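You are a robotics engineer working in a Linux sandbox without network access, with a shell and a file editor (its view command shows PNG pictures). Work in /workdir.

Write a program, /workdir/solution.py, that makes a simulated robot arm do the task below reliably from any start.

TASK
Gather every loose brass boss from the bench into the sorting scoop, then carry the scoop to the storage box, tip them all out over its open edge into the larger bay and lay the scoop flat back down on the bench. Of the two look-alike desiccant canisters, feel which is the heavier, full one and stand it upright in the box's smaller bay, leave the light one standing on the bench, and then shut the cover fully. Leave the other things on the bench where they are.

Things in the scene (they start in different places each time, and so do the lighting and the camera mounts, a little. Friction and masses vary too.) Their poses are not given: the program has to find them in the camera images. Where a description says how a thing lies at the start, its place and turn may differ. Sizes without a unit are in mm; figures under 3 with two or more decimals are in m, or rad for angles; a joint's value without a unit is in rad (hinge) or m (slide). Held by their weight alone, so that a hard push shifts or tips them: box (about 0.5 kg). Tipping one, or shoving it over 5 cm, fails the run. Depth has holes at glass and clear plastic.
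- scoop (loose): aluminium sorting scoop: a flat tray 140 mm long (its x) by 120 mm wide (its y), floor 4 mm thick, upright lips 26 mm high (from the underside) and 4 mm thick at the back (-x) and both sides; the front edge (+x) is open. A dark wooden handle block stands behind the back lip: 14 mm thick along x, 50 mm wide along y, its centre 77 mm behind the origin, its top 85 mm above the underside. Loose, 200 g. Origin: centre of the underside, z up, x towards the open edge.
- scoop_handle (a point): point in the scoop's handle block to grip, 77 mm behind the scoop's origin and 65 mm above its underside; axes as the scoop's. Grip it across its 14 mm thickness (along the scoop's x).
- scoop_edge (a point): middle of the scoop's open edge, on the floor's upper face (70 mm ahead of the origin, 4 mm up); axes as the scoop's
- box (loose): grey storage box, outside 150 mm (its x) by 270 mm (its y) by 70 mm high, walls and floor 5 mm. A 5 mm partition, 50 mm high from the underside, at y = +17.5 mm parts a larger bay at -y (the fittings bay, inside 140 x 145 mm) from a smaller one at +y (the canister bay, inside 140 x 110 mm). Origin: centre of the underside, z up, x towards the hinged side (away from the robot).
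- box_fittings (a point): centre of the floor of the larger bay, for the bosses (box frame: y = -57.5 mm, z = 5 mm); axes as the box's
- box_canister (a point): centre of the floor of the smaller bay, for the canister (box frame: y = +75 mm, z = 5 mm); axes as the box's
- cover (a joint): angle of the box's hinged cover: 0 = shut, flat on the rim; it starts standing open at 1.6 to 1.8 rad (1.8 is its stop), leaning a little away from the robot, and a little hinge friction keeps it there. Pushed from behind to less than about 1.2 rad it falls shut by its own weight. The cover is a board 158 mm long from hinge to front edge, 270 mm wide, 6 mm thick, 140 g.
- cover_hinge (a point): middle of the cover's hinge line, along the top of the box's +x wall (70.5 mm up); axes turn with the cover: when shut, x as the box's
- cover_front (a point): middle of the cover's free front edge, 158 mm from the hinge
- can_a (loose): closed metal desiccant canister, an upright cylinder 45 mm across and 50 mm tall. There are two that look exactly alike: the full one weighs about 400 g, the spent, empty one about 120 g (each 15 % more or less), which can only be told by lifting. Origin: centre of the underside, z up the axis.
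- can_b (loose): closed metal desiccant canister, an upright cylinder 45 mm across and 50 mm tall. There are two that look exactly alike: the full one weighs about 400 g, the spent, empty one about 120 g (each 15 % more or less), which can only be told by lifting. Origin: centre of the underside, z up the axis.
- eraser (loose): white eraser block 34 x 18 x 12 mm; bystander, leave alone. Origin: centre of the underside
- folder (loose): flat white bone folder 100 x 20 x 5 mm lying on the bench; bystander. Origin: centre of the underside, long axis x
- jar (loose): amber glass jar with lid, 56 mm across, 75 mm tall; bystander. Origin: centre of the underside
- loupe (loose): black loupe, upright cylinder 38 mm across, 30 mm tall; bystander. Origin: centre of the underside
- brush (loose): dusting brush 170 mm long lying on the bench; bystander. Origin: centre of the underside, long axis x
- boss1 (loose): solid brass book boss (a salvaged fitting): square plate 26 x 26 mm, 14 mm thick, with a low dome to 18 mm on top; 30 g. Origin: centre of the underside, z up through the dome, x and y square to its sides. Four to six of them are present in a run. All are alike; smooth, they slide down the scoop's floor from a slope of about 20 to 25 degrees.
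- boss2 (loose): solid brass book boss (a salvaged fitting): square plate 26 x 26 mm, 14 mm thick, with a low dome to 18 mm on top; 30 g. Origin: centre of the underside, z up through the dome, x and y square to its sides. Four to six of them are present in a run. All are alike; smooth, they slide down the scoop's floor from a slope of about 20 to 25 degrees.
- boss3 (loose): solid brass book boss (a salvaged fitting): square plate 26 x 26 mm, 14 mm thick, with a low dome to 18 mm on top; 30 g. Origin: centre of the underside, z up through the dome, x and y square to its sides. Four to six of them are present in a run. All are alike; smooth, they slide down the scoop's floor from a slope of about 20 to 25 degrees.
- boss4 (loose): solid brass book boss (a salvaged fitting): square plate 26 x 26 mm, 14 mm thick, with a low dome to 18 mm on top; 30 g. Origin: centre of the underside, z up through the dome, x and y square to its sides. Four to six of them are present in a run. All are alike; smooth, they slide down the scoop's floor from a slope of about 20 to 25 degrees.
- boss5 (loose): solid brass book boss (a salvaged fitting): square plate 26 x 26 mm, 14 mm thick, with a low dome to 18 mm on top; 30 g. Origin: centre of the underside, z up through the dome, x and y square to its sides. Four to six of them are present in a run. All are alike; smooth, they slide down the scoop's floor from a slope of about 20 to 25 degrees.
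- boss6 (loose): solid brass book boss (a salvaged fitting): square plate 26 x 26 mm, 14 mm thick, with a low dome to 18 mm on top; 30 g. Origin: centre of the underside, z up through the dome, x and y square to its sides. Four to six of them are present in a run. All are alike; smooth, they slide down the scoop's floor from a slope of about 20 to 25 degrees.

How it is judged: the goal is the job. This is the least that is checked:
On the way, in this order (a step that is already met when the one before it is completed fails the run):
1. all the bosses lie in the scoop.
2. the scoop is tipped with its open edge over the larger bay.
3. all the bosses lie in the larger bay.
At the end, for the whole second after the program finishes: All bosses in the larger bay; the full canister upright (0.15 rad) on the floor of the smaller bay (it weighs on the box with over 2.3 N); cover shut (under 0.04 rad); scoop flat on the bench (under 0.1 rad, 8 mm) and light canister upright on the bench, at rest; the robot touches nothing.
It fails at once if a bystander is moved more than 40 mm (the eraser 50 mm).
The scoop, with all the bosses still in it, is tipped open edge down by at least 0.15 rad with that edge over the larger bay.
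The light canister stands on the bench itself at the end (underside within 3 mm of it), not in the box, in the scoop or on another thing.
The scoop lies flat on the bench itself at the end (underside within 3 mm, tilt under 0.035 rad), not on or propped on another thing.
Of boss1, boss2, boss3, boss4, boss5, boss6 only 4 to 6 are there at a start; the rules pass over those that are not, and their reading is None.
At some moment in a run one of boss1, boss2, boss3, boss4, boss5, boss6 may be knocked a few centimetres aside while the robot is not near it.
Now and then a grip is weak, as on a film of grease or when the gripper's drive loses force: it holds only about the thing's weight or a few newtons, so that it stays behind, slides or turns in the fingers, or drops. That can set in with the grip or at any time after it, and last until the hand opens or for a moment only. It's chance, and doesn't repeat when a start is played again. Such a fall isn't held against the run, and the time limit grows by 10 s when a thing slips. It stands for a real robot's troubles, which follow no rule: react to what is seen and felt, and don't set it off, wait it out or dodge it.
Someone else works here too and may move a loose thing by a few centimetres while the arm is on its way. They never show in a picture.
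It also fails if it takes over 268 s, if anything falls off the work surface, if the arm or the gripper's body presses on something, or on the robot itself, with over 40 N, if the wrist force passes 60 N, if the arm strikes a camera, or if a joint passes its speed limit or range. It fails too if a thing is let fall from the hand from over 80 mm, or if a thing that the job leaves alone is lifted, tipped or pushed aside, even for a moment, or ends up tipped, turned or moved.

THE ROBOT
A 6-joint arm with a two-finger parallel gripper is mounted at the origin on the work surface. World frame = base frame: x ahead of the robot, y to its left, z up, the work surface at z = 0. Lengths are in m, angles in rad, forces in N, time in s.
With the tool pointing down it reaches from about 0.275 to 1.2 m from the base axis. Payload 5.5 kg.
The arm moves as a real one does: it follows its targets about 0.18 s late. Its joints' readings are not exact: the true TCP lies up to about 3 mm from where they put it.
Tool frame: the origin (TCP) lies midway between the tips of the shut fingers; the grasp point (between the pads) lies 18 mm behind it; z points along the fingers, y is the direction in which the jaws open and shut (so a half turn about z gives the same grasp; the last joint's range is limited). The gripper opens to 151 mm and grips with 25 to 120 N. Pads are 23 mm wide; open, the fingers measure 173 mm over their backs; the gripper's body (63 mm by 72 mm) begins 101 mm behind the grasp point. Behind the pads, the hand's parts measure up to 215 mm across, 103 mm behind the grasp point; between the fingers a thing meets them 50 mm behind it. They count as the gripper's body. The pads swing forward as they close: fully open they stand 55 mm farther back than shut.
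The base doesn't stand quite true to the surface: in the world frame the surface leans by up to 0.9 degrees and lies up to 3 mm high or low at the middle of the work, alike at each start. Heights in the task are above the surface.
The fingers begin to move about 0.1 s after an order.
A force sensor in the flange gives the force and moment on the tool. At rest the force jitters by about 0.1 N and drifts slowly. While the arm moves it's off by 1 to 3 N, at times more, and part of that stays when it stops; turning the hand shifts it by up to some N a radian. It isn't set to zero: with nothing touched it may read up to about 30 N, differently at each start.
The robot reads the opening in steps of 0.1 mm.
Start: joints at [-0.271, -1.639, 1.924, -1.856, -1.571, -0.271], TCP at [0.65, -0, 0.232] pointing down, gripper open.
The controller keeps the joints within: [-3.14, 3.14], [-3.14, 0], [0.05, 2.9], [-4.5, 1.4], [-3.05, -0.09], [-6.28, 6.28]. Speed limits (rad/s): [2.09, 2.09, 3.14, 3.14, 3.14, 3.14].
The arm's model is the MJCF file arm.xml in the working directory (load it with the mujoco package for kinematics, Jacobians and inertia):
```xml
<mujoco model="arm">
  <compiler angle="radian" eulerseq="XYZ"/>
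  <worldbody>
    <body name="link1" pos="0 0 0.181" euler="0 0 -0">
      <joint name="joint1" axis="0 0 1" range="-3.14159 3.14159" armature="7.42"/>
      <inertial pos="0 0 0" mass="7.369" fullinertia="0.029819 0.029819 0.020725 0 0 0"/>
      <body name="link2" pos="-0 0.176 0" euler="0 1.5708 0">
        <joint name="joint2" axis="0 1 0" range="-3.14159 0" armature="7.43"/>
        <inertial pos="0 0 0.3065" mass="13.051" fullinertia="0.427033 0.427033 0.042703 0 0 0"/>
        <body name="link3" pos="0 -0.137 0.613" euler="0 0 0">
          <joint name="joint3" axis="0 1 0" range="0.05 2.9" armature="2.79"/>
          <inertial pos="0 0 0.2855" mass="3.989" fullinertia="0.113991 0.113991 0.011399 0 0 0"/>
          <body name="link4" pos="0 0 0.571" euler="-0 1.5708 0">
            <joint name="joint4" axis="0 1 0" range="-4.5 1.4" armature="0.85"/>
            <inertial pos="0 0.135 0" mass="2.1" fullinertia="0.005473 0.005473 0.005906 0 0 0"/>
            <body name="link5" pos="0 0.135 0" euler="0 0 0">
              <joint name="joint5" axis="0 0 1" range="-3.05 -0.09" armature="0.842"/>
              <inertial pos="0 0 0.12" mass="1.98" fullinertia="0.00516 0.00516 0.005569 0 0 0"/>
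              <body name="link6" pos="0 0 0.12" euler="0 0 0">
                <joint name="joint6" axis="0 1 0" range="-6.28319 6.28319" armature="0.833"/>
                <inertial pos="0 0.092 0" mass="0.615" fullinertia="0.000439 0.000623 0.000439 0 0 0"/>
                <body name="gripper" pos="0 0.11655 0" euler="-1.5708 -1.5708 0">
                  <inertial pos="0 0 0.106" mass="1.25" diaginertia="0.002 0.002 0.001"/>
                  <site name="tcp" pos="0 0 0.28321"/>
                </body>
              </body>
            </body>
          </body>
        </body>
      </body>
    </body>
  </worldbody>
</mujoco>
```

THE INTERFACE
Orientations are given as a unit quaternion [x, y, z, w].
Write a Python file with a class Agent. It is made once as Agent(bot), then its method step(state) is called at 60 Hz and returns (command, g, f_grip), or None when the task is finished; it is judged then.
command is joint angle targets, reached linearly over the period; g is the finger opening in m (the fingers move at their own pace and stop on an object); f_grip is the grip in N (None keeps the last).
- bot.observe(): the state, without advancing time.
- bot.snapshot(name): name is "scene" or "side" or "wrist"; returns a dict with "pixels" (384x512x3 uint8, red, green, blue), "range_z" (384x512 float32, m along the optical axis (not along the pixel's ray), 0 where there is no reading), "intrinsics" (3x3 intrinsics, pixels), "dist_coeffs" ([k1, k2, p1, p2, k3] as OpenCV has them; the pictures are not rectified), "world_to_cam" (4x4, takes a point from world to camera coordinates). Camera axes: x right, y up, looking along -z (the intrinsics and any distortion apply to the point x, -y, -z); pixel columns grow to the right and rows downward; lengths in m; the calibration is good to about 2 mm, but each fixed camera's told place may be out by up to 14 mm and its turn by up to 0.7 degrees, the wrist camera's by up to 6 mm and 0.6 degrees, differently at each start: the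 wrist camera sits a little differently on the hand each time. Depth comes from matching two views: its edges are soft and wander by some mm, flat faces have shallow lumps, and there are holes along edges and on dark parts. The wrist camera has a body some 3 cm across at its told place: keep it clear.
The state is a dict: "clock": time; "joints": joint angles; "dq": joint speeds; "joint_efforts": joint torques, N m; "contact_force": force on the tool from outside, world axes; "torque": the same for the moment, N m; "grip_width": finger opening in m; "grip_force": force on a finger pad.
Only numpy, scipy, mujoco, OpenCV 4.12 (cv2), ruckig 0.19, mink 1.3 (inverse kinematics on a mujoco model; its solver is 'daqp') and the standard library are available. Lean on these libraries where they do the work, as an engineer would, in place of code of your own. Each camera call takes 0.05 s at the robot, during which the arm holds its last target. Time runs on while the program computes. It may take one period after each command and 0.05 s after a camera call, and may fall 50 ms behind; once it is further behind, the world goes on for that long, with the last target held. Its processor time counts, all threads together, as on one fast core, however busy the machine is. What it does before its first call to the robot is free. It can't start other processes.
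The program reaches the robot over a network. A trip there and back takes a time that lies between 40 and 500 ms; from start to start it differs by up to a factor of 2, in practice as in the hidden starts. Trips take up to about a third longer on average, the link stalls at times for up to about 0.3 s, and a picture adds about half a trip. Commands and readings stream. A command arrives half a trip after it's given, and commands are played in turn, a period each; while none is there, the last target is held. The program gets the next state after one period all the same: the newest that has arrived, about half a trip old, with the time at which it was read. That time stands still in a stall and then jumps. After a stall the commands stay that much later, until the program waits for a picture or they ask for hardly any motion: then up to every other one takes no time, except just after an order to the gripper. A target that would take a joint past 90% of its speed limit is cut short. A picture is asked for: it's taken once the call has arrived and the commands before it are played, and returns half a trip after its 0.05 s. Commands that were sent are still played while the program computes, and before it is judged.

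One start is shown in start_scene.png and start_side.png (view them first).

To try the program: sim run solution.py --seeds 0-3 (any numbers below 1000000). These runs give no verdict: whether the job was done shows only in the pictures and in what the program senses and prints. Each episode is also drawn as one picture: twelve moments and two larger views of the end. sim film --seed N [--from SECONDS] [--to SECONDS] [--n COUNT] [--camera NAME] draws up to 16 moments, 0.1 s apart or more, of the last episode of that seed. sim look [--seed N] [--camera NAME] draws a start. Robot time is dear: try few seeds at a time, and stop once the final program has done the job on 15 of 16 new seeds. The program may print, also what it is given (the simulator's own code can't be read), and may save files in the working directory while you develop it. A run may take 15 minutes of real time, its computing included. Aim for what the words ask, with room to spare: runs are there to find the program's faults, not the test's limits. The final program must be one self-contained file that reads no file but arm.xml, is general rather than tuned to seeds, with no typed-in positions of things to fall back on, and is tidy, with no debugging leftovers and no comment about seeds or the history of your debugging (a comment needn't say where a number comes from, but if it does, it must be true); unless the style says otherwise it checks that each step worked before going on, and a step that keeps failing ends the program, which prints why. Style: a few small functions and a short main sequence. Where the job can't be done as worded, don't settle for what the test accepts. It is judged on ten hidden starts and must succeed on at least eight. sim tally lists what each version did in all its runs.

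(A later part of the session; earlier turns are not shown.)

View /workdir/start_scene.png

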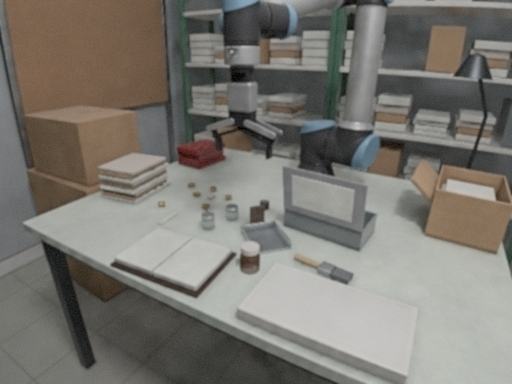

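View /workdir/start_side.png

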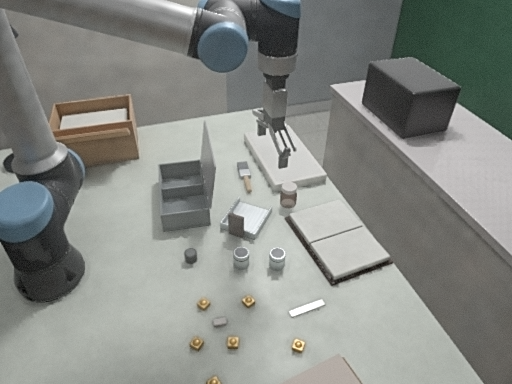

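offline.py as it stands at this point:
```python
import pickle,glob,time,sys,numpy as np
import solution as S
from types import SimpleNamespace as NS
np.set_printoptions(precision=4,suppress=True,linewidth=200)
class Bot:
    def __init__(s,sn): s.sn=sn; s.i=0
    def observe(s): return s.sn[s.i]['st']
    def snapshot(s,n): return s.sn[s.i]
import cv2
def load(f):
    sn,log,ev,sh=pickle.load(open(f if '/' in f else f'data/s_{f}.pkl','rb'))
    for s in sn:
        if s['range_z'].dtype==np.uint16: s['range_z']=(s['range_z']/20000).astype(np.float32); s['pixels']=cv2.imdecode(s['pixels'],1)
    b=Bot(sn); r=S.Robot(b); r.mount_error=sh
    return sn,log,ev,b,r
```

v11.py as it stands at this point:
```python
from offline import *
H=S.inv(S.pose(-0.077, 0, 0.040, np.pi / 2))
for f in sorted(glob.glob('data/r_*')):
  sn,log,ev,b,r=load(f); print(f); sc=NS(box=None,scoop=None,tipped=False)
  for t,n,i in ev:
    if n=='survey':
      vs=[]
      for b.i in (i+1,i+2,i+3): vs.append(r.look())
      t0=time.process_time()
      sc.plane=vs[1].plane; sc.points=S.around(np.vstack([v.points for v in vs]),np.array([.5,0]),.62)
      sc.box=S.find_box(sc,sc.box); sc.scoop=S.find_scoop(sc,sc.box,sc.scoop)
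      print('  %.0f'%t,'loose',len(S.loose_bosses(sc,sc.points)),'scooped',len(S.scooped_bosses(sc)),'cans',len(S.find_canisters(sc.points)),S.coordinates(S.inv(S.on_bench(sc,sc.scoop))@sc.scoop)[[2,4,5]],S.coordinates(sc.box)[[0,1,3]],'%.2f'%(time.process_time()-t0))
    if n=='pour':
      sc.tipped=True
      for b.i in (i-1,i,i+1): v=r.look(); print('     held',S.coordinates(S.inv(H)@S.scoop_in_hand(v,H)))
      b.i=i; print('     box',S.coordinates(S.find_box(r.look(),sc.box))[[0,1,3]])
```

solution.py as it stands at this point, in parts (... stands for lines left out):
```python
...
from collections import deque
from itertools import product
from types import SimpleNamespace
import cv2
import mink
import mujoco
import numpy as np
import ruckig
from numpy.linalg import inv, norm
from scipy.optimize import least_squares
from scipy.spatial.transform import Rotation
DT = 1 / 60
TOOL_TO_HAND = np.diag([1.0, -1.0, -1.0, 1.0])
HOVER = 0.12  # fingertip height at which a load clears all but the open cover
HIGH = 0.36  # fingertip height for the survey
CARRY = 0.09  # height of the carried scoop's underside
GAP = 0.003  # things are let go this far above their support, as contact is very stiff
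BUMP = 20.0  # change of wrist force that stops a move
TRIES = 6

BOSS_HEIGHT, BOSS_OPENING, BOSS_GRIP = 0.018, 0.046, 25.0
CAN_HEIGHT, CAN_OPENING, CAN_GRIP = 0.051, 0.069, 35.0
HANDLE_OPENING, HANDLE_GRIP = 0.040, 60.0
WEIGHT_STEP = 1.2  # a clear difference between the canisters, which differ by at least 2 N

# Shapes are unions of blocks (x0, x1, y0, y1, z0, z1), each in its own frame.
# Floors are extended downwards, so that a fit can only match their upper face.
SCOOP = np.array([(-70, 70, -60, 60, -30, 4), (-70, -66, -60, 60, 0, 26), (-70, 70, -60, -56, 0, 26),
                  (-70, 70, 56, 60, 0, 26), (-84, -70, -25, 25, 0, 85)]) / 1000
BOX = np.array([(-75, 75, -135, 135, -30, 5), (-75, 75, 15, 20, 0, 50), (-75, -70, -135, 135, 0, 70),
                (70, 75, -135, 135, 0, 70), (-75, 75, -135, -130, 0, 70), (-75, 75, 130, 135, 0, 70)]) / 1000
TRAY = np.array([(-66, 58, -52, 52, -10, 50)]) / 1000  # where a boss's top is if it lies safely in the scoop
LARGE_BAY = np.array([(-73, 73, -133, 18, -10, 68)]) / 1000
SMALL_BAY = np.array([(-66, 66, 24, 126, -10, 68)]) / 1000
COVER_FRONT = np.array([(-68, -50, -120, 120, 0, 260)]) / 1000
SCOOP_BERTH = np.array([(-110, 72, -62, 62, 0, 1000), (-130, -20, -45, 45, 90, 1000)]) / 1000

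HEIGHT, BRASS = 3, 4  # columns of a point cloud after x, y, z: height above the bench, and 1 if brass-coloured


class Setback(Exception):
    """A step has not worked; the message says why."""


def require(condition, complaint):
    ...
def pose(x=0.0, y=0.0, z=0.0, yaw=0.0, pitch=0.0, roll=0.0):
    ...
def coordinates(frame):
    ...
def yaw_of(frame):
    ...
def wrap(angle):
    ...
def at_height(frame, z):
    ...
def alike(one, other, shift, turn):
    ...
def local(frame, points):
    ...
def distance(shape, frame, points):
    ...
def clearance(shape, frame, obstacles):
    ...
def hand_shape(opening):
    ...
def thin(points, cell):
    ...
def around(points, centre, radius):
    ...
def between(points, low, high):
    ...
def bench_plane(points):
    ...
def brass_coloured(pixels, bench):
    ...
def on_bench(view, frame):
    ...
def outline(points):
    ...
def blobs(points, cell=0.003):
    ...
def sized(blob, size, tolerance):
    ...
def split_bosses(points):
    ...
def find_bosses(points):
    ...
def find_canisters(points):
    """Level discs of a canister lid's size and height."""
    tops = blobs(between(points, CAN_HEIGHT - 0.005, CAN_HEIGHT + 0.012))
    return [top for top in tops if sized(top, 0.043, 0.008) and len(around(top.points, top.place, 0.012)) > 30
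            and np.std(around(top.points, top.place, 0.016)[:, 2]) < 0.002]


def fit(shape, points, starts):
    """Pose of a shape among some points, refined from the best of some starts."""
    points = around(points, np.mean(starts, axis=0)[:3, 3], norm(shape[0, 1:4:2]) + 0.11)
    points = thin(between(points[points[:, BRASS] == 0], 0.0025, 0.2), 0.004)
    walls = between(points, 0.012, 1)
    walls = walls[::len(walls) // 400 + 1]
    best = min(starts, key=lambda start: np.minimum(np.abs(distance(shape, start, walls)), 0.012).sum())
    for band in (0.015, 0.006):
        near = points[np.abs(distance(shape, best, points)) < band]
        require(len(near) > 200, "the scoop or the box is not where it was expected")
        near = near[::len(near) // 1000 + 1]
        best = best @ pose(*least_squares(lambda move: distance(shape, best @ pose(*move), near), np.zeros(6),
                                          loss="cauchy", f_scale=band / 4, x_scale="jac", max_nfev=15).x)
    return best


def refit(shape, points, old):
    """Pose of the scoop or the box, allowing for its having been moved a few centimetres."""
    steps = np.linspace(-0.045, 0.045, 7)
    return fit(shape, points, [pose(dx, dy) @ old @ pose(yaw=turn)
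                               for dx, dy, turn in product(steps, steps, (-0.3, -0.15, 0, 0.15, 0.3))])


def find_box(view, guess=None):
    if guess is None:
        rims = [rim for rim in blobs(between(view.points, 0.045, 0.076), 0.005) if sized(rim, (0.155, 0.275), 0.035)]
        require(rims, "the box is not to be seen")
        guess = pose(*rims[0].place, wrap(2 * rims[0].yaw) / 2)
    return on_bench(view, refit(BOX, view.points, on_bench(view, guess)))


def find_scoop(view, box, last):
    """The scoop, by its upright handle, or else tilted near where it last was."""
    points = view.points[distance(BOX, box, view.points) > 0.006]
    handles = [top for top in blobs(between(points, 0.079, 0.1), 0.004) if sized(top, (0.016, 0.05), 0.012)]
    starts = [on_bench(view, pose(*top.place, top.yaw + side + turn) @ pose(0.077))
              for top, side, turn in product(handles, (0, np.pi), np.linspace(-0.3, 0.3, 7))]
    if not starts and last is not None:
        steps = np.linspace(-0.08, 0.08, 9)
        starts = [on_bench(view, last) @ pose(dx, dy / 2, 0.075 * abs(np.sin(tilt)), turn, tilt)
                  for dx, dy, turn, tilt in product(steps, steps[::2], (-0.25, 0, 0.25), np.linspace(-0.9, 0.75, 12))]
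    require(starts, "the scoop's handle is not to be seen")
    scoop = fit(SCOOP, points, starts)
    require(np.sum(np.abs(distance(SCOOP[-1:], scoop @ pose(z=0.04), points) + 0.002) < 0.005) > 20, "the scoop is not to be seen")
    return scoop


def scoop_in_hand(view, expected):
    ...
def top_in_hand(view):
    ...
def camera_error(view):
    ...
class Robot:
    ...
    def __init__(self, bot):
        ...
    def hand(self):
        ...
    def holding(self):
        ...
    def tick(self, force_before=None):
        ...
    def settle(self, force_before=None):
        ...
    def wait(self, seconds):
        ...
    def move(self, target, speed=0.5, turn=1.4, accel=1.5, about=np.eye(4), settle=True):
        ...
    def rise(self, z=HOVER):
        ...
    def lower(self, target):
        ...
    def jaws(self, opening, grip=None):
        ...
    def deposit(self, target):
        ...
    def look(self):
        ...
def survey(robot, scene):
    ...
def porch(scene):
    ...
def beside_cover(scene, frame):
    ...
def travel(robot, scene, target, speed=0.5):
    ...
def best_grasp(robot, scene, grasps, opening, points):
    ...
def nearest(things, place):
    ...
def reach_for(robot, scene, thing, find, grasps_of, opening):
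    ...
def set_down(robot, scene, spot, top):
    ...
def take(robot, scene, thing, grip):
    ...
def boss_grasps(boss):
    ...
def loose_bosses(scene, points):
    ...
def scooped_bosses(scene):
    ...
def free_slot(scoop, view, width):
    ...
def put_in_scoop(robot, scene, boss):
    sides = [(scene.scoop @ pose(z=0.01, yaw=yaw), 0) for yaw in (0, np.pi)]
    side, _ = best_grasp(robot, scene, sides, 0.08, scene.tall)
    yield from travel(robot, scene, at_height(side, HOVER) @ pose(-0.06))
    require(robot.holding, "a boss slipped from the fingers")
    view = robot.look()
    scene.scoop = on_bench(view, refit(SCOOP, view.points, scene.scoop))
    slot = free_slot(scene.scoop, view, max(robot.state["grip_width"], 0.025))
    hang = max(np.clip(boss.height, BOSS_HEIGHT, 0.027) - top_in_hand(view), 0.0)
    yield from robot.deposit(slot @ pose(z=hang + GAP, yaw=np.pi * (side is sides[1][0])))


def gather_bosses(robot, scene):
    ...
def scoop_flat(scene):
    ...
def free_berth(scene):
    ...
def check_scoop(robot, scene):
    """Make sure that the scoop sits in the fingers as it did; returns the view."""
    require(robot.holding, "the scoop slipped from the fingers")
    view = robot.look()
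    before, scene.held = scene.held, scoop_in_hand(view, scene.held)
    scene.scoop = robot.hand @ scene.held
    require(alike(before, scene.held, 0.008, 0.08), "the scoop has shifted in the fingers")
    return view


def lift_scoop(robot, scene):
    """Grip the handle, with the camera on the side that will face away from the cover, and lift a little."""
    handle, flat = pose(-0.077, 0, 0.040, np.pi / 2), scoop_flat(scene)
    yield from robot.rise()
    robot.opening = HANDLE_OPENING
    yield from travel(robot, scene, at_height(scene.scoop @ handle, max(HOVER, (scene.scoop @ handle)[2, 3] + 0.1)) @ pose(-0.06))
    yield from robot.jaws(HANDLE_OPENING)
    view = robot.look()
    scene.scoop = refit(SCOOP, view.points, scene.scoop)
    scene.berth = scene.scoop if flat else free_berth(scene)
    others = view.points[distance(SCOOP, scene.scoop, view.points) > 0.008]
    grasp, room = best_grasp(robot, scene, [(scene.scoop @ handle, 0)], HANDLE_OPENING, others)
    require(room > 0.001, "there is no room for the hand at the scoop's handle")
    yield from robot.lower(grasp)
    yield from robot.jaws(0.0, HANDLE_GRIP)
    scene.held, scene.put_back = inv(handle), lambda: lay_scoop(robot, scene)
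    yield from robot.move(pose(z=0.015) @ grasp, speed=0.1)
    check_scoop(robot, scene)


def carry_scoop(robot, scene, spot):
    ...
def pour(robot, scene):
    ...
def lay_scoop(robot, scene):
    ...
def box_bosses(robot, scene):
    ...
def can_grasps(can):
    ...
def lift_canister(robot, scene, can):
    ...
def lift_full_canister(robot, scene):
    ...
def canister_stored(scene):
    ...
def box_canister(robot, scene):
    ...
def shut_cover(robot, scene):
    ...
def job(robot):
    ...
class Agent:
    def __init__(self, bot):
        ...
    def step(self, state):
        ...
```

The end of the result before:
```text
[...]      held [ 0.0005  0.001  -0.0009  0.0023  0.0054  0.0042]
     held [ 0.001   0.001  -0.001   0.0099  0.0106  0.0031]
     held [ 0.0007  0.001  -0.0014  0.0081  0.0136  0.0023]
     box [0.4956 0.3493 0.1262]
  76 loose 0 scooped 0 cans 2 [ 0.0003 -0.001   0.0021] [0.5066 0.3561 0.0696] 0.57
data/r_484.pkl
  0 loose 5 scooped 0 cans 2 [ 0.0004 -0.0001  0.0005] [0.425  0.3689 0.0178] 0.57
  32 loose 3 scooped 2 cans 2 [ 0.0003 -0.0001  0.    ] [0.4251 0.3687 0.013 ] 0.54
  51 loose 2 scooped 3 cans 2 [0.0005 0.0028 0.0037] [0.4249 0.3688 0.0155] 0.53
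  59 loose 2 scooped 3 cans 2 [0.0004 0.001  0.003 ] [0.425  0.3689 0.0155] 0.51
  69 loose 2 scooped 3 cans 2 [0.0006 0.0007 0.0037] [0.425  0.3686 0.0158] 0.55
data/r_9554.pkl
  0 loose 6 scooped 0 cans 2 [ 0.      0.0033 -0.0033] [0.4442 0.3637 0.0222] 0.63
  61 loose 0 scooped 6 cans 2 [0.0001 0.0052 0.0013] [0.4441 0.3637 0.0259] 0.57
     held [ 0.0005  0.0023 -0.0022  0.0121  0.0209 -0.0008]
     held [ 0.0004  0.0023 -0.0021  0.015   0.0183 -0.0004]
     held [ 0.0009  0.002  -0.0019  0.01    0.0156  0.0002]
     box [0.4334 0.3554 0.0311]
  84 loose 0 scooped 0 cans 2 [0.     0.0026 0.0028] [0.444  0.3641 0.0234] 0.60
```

```bash
cd /workdir; python - <<'E'
s=open('solution.py').read()
s=s.replace('''def fit(shape, points, starts):
    """Pose of a shape among some points, refined from the best of some starts."""''','''def fit(shape, points, starts, free=ANY_WAY):
    """Pose of a shape among some points, refined along the free coordinates from the best of some starts."""''')
s=s.replace('''        best = best @ pose(*least_squares(lambda move: distance(shape, best @ pose(*move), near), np.zeros(6),
                                          loss="cauchy", f_scale=band / 4, x_scale="jac", max_nfev=15).x)''','''        move = least_squares(lambda move: distance(shape, best @ pose(*move @ free), near), np.zeros(len(free)),
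                             loss="cauchy", f_scale=band / 4, x_scale="jac", max_nfev=15).x
        best = best @ pose(*move @ free)''')
s=s.replace("def refit(shape, points, old):","def refit(shape, points, old, free):").replace("(-0.3, -0.15, 0, 0.15, 0.3))])","(-0.3, -0.15, 0, 0.15, 0.3))], free)")
s=s.replace("    return on_bench(view, refit(BOX, view.points, on_bench(view, guess)))","    return refit(BOX, view.points, on_bench(view, guess), LEVEL)")
s=s.replace("scene.scoop = on_bench(view, refit(SCOOP, view.points, scene.scoop))","scene.scoop = refit(SCOOP, view.points, on_bench(view, scene.scoop), LEVEL)")
s=s.replace("scene.scoop = refit(SCOOP, view.points, scene.scoop)\n","scene.scoop = refit(SCOOP, view.points, scene.scoop, ANY_WAY)\n")
s=s.replace("HEIGHT, BRASS = 3, 4","ANY_WAY, LEVEL = np.eye(6), np.eye(6)[[0, 1, 3]]  # which of x, y, z, yaw, pitch, roll a fit may change\nHEIGHT, BRASS = 3, 4")
s=s.replace('''sits in the fingers as it did; returns the view."""''','''sits in the fingers as it did; returns the view of all else."""''')
s=s.replace('''"the scoop has shifted in the fingers")
    return view''','''"the scoop has shifted in the fingers")
    view.points = view.points[distance(SCOOP, scene.scoop @ pose(z=0.005), view.points) > 0.008]
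    return view''')
open('solution.py','w').write(s)
s=open('v11.py').read()
s=s[:s.index("      for b.i in (i-1")]+'''      b.i=i; v=r.look(); T=v.hand@S.scoop_in_hand(v,H); v.points=v.points[S.distance(S.SCOOP,T@S.pose(z=.005),v.points)>.008]; print('     box pour',S.coordinates(S.inv(sc.box)@S.find_box(v,sc.box))[[0,1,3]])
    if n=='shut_cover':
      for b.i in (i-1,i-2): print('     box can',S.coordinates(S.inv(sc.box)@S.find_box(r.look(),sc.box))[[0,1,3]])
      b.i=i; P=r.look().points; print('     cover',np.median(P[S.distance(S.COVER_FRONT,sc.box,P)<0,3]))
'''
open('v11.py','w').write(s)
E
python v11.py
```

```text
data/r_1252.pkl
  0 loose 4 scooped 0 cans 2 [ 0.0002 -0.0047 -0.0019] [0.4376 0.3505 0.0957] 0.57
  15 loose 4 scooped 1 cans 2 [ 0.0004 -0.0029  0.0032] [0.4375 0.3493 0.0945] 0.54
     box pour [-0.0087 -0.0007  0.0065]
  38 loose 3 scooped 0 cans 2 [ 0.0002 -0.0028 -0.001 ] [0.4379 0.3497 0.0902] 0.54
     box can [0.0006 0.0012 0.003 ]
     box can [-0.0008 -0.0015  0.0017]
     cover 0.07718456231662582
data/r_1424.pkl
  0 loose 5 scooped 0 cans 2 [0.0003 0.0016 0.0022] [ 0.4233  0.3509 -0.11  ] 0.53
  51 loose 0 scooped 5 cans 2 [0.0004 0.0046 0.0016] [ 0.4228  0.351  -0.1123] 0.52
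  58 loose 0 scooped 5 cans 2 [ 0.0003 -0.0005  0.003 ] [ 0.4229  0.3512 -0.1099] 0.53
     box pour [-0.0006 -0.0012 -0.0024]
  81 loose 0 scooped 0 cans 2 [0.0003 0.0028 0.0016] [ 0.4234  0.3512 -0.1115] 0.51
     box can [ 0.0004 -0.0001 -0.0058]
     box can [-0.0009  0.0006 -0.0056]
     cover 0.07679851124214747
data/r_2140.pkl
  0 loose 5 scooped 0 cans 2 [-0.0001 -0.005   0.0028] [ 0.5591  0.1769 -0.0385] 0.78
  50 loose 0 scooped 5 cans 2 [ 0.0001 -0.0047  0.0069] [ 0.559   0.1768 -0.038 ] 0.76
     box pour [ 0.0009 -0.0021 -0.0031]
  81 loose 0 scooped 0 cans 2 [ 0.     -0.003   0.0045] [ 0.5595  0.1769 -0.0393] 0.80
     box can [ 0.0015 -0.0021 -0.0064]
     box can [ 0.0043 -0.0014 -0.0038]
     cover 0.07658342883683632
data/r_3827.pkl
  0 loose 6 scooped 0 cans 2 [ 0.0001 -0.0051  0.0069] [ 0.3869  0.2855 -0.0977] 0.57
  61 loose 0 scooped 6 cans 2 [ 0.0005 -0.0018  0.0009] [ 0.3866  0.2858 -0.1003] 0.53
     box pour [-0.0143 -0.0031 -0.    ]
  90 loose 0 scooped 0 cans 2 [ 0.0001 -0.0032  0.0083] [ 0.3841  0.2862 -0.1224] 0.59
     box can [-0.0053 -0.0019  0.0412]
     box can [-0.0043 -0.0009  0.0181]
     cover 0.07671365592422134
data/r_3872.pkl
  0 loose 4 scooped 0 cans 2 [-0.0001 -0.0002  0.0008] [0.3667 0.2655 0.1142] 0.53
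  42 loose 0 scooped 4 cans 2 [ 0.     -0.0002 -0.0042] [0.3666 0.2655 0.1099] 0.50
     box pour [-0.0037 -0.0015  0.0103]
  72 loose 0 scooped 0 cans 2 [-0.     -0.0031 -0.0009] [0.3669 0.2657 0.1072] 0.56
     box can [0.0011 0.0008 0.0102]
     box can [-0.0009  0.0025  0.0098]
     cover 0.0771628280504876
data/r_4055.pkl
  0 loose 5 scooped 0 cans 2 [0.0003 0.0011 0.0019] [0.5064 0.3561 0.0705] 0.58
  51 loose 0 scooped 5 cans 2 [0.0004 0.0029 0.0047] [0.5065 0.3562 0.0727] 0.55
     box pour [-0.007  -0.0029  0.0058]
  76 loose 0 scooped 0 cans 2 [ 0.0003 -0.001   0.0021] [0.5066 0.3562 0.0678] 0.56
     box can [-0.0029  0.0001  0.0056]
     box can [-0.0047 -0.0025  0.0049]
     cover 0.07711050281933735
data/r_484.pkl
  0 loose 5 scooped 0 cans 2 [ 0.0004 -0.0001  0.0005] [0.4247 0.3688 0.0164] 0.56
  32 loose 3 scooped 2 cans 2 [ 0.0003 -0.0001  0.    ] [0.4245 0.3686 0.0132] 0.54
  51 loose 2 scooped 3 cans 2 [0.0005 0.0028 0.0037] [0.4244 0.3688 0.0157] 0.53
  59 loose 2 scooped 3 cans 2 [0.0004 0.001  0.003 ] [0.4248 0.3688 0.0155] 0.52
  69 loose 2 scooped 3 cans 2 [0.0006 0.0007 0.0037] [0.4245 0.3686 0.0168] 0.54
data/r_9554.pkl
  0 loose 6 scooped 0 cans 2 [ 0.      0.0033 -0.0033] [0.4437 0.3638 0.0222] 0.59
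  61 loose 0 scooped 6 cans 2 [0.0001 0.0052 0.0013] [0.4434 0.3636 0.0227] 0.56
     box pour [-0.0051 -0.0029  0.008 ]
  84 loose 0 scooped 0 cans 2 [0.     0.0026 0.0028] [0.4433 0.3641 0.0269] 0.59
     box can [ 0.0001 -0.0008  0.0011]
     box can [-0.0015  0.0001  0.0017]
     cover 0.07657708070563188
```

```bash
cd /workdir; cat > v12.py <<'E'
from offline import *
H=S.inv(S.pose(-0.077, 0, 0.040, np.pi / 2))
def draw(P,box):
    L=S.local(box,P); L=L[np.argsort(L[:,2])]; L=L[L[:,2]<.1]; im=np.zeros((500,720,3),np.uint8)
    for x0,x1,y0,y1,*_ in S.BOX: cv2.rectangle(im,(int(360+y0*2000),int(250+x0*2000)),(int(360+y1*2000),int(250+x1*2000)),(255,255,255))
    k=(abs(L[:,0])<.12)&(abs(L[:,1])<.175); L=L[k]
    im[(250+L[:,0]*2000).astype(int),(360+L[:,1]*2000).astype(int)]=cv2.applyColorMap(np.clip(L[:,2]*2500+30,0,255).astype(np.uint8),cv2.COLORMAP_TURBO)[:,0]; return im
rows=[]
for f in ('data/r_3827.pkl','data/r_4055.pkl','data/r_1252.pkl'):
  sn,log,ev,b,r=load(f); vs=[]
  for b.i in (2,3,4): vs.append(r.look())
  sc=NS(plane=vs[1].plane,points=S.around(np.vstack([v.points for v in vs]),np.array([.5,0]),.62)); box=S.find_box(sc)
  b.i=[i for t,n,i in ev if n=='pour'][0]; v=r.look()
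  rows.append(np.hstack([draw(sc.points,box),draw(v.points,box),cv2.resize(sn[b.i]['pixels'][...,::-1],(666,500))]))
cv2.imwrite('m.png',np.vstack(rows))
E
python v12.py
```

View /workdir/m.png

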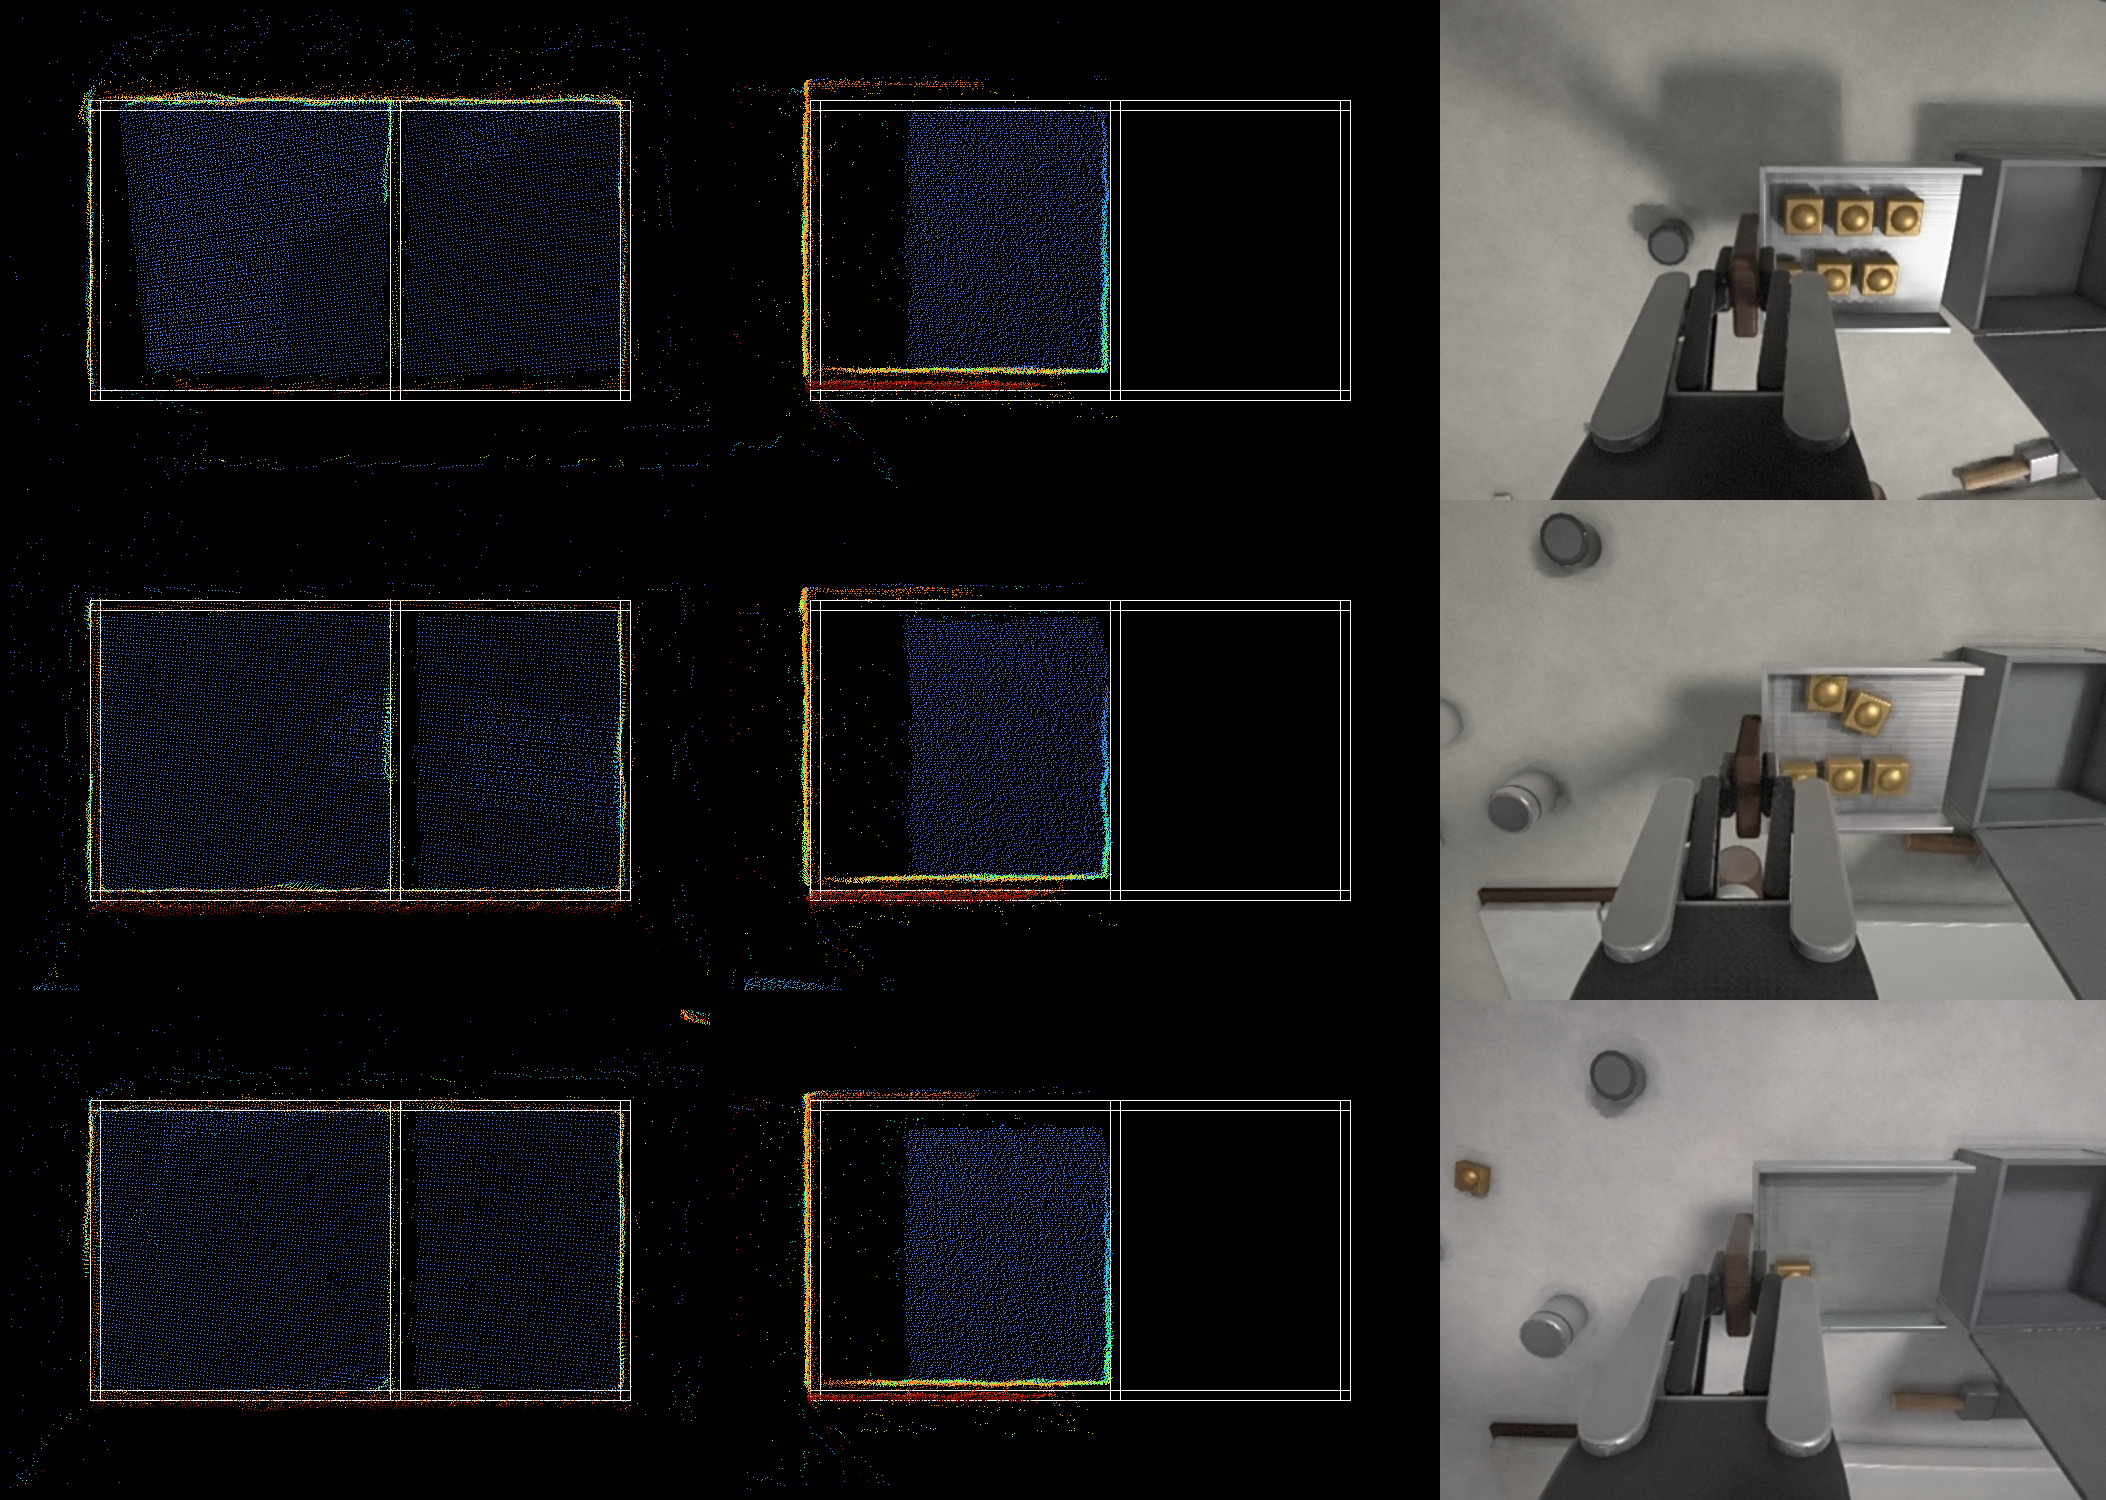

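```bash
cd /workdir; python - <<'E'
s=open('solution.py').read()
s=s.replace("""# Floors are extended downwards, so that a fit can only match their upper face.
""","""# So that a fit cannot match the wrong face, the scoop's floor is extended downwards and the box's walls are mid-planes.
""")
a=s.index("BOX = np.array"); b=s.index("TRAY = ")
s=s[:a]+"""BOX = np.array([(-72.5, 72.5, -132.5, 132.5, 0, 5), (-72.5, 72.5, 17.5, 17.5, 0, 50),
                (-72.5, -72.5, -132.5, 132.5, 0, 70), (72.5, 72.5, -132.5, 132.5, 0, 70),
                (-72.5, 72.5, -132.5, -132.5, 0, 70), (-72.5, 72.5, 132.5, 132.5, 0, 70)]) / 1000
"""+s[b:]
s=s.replace("refit(BOX, view.points, on_bench","refit(BOX, between(view.points, 0.06, 0.072), on_bench")
s=s.replace("require(len(near) > 200,","require(len(near) > 80,").replace("distance(BOX, box, view.points) > 0.006","distance(BOX, box, view.points) > 0.008")
open('solution.py','w').write(s)
E
python v11.py | cut -c1-120; sed -i 's/draw(v.points,box)/draw(v.points,S.find_box(NS(plane=v.plane,points=v.points),box))/' v12.py; python v12.py
```

View /workdir/m.png

```text
data/r_1252.pkl
  0 loose 4 scooped 0 cans 2 [ 0.0002 -0.0047 -0.0019] [0.4385 0.3492 0.0951] 0.55
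  15 loose 4 scooped 1 cans 2 [ 0.0004 -0.0029  0.0032] [0.4384 0.3493 0.0896] 0.48
     box pour [-0.0066 -0.0029  0.0084]
  38 loose 3 scooped 0 cans 2 [ 0.0002 -0.0028 -0.001 ] [0.4385 0.3488 0.093 ] 0.53
     box can [-0.0017 -0.0006  0.0034]
     box can [-0.0034  0.0009  0.0008]
     cover 0.07720581884654404
data/r_1424.pkl
  0 loose 5 scooped 0 cans 2 [0.0003 0.0016 0.0022] [ 0.4241  0.3502 -0.1101] 0.50
  51 loose 0 scooped 5 cans 2 [0.0004 0.0046 0.0016] [ 0.4242  0.35   -0.1122] 0.50
  58 loose 0 scooped 5 cans 2 [ 0.0003 -0.0005  0.003 ] [ 0.4239  0.3501 -0.1096] 0.50
     box pour [-0.004  -0.0021 -0.0008]
  81 loose 0 scooped 0 cans 2 [0.0003 0.0028 0.0016] [ 0.4242  0.3498 -0.1121] 0.50
     box can [-0.0021  0.0022 -0.0042]
     box can [-0.0036  0.0035 -0.0037]
     cover 0.07686339228627066
data/r_2140.pkl
  0 loose 5 scooped 0 cans 2 [-0.0001 -0.005   0.0028] [ 0.5608  0.1764 -0.0522] 0.75
  50 loose 0 scooped 5 cans 2 [ 0.0001 -0.0047  0.0069] [ 0.5609  0.1763 -0.0537] 0.71
     box pour [-0.0033 -0.004   0.0125]
  81 loose 0 scooped 0 cans 2 [ 0.     -0.003   0.0045] [ 0.561   0.1761 -0.0584] 0.77
     box can [ 0.0033 -0.0002  0.0136]
     box can [0.0012 0.0009 0.0146]
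     cover 0.07664148453117559
data/r_3827.pkl
  0 loose 6 scooped 0 cans 2 [ 0.0001 -0.0051  0.0069] [ 0.3833  0.2844 -0.0981] 0.53
  61 loose 0 scooped 6 cans 2 [ 0.0005 -0.0018  0.0009] [ 0.3834  0.2851 -0.0999] 0.51
     box pour [-0.0085 -0.0044  0.003 ]
  90 loose 0 scooped 0 cans 2 [ 0.0001 -0.0032  0.0083] [ 0.3833  0.285  -0.1019] 0.54
     box can [-0.0036 -0.0002  0.0017]
     box can [-0.0053  0.0021 -0.002 ]
     cover 0.07671252474871769
data/r_3872.pkl
  0 loose 4 scooped 0 cans 2 [-0.0001 -0.0002  0.0008] [0.3677 0.2685 0.1127] 0.53
  42 loose 0 scooped 4 cans 2 [ 0.     -0.0002 -0.0042] [0.3674 0.2685 0.1118] 0.50
     box pour [-0.007  -0.0016  0.0075]
  72 loose 0 scooped 0 cans 2 [-0.     -0.0031 -0.0009] [0.3674 0.2685 0.113 ] 0.53
     box can [-0.0017 -0.0005  0.004 ]
     box can [-0.0035  0.0014  0.0026]
     cover 0.07719918744841606
data/r_4055.pkl
  0 loose 5 scooped 0 cans 2 [0.0003 0.0011 0.0019] [0.5064 0.3557 0.074 ] 0.53
  51 loose 0 scooped 5 cans 2 [0.0004 0.0029 0.0047] [0.5066 0.3556 0.0736] 0.53
     box pour [-0.009  -0.0044  0.0041]
  76 loose 0 scooped 0 cans 2 [ 0.0003 -0.001   0.0021] [0.5063 0.3559 0.0685] 0.56
     box can [-0.0045 -0.0036  0.0048]
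     box can [-0.0063 -0.0005  0.0044]
     cover 0.0771026336794492
data/r_484.pkl
  0 loose 5 scooped 0 cans 2 [ 0.0004 -0.0001  0.0005] [0.4254 0.3679 0.0199] 0.53
  32 loose 3 scooped 2 cans 2 [ 0.0003 -0.0001  0.    ] [0.4255 0.3677 0.0196] 0.52
  51 loose 2 scooped 3 cans 2 [0.0005 0.0028 0.0037] [0.4255 0.368  0.018 ] 0.50
  59 loose 2 scooped 3 cans 2 [0.0004 0.001  0.003 ] [0.4255 0.3679 0.0208] 0.51
  69 loose 2 scooped 3 cans 2 [0.0006 0.0007 0.0037] [0.4257 0.3677 0.0176] 0.51
data/r_9554.pkl
  0 loose 6 scooped 0 cans 2 [ 0.      0.0033 -0.0033] [0.4443 0.365  0.0265] 0.56
  61 loose 0 scooped 6 cans 2 [0.0001 0.0052 0.0013] [0.4445 0.3642 0.024 ] 0.55
     box pour [-0.0081 -0.0053  0.0069]
  84 loose 0 scooped 0 cans 2 [0.     0.0026 0.0028] [0.4444 0.3647 0.0265] 0.55
     box can [-0.0024 -0.0003  0.0033]
     box can [-0.0037  0.0012  0.0005]
     cover 0.0766229198345526
```

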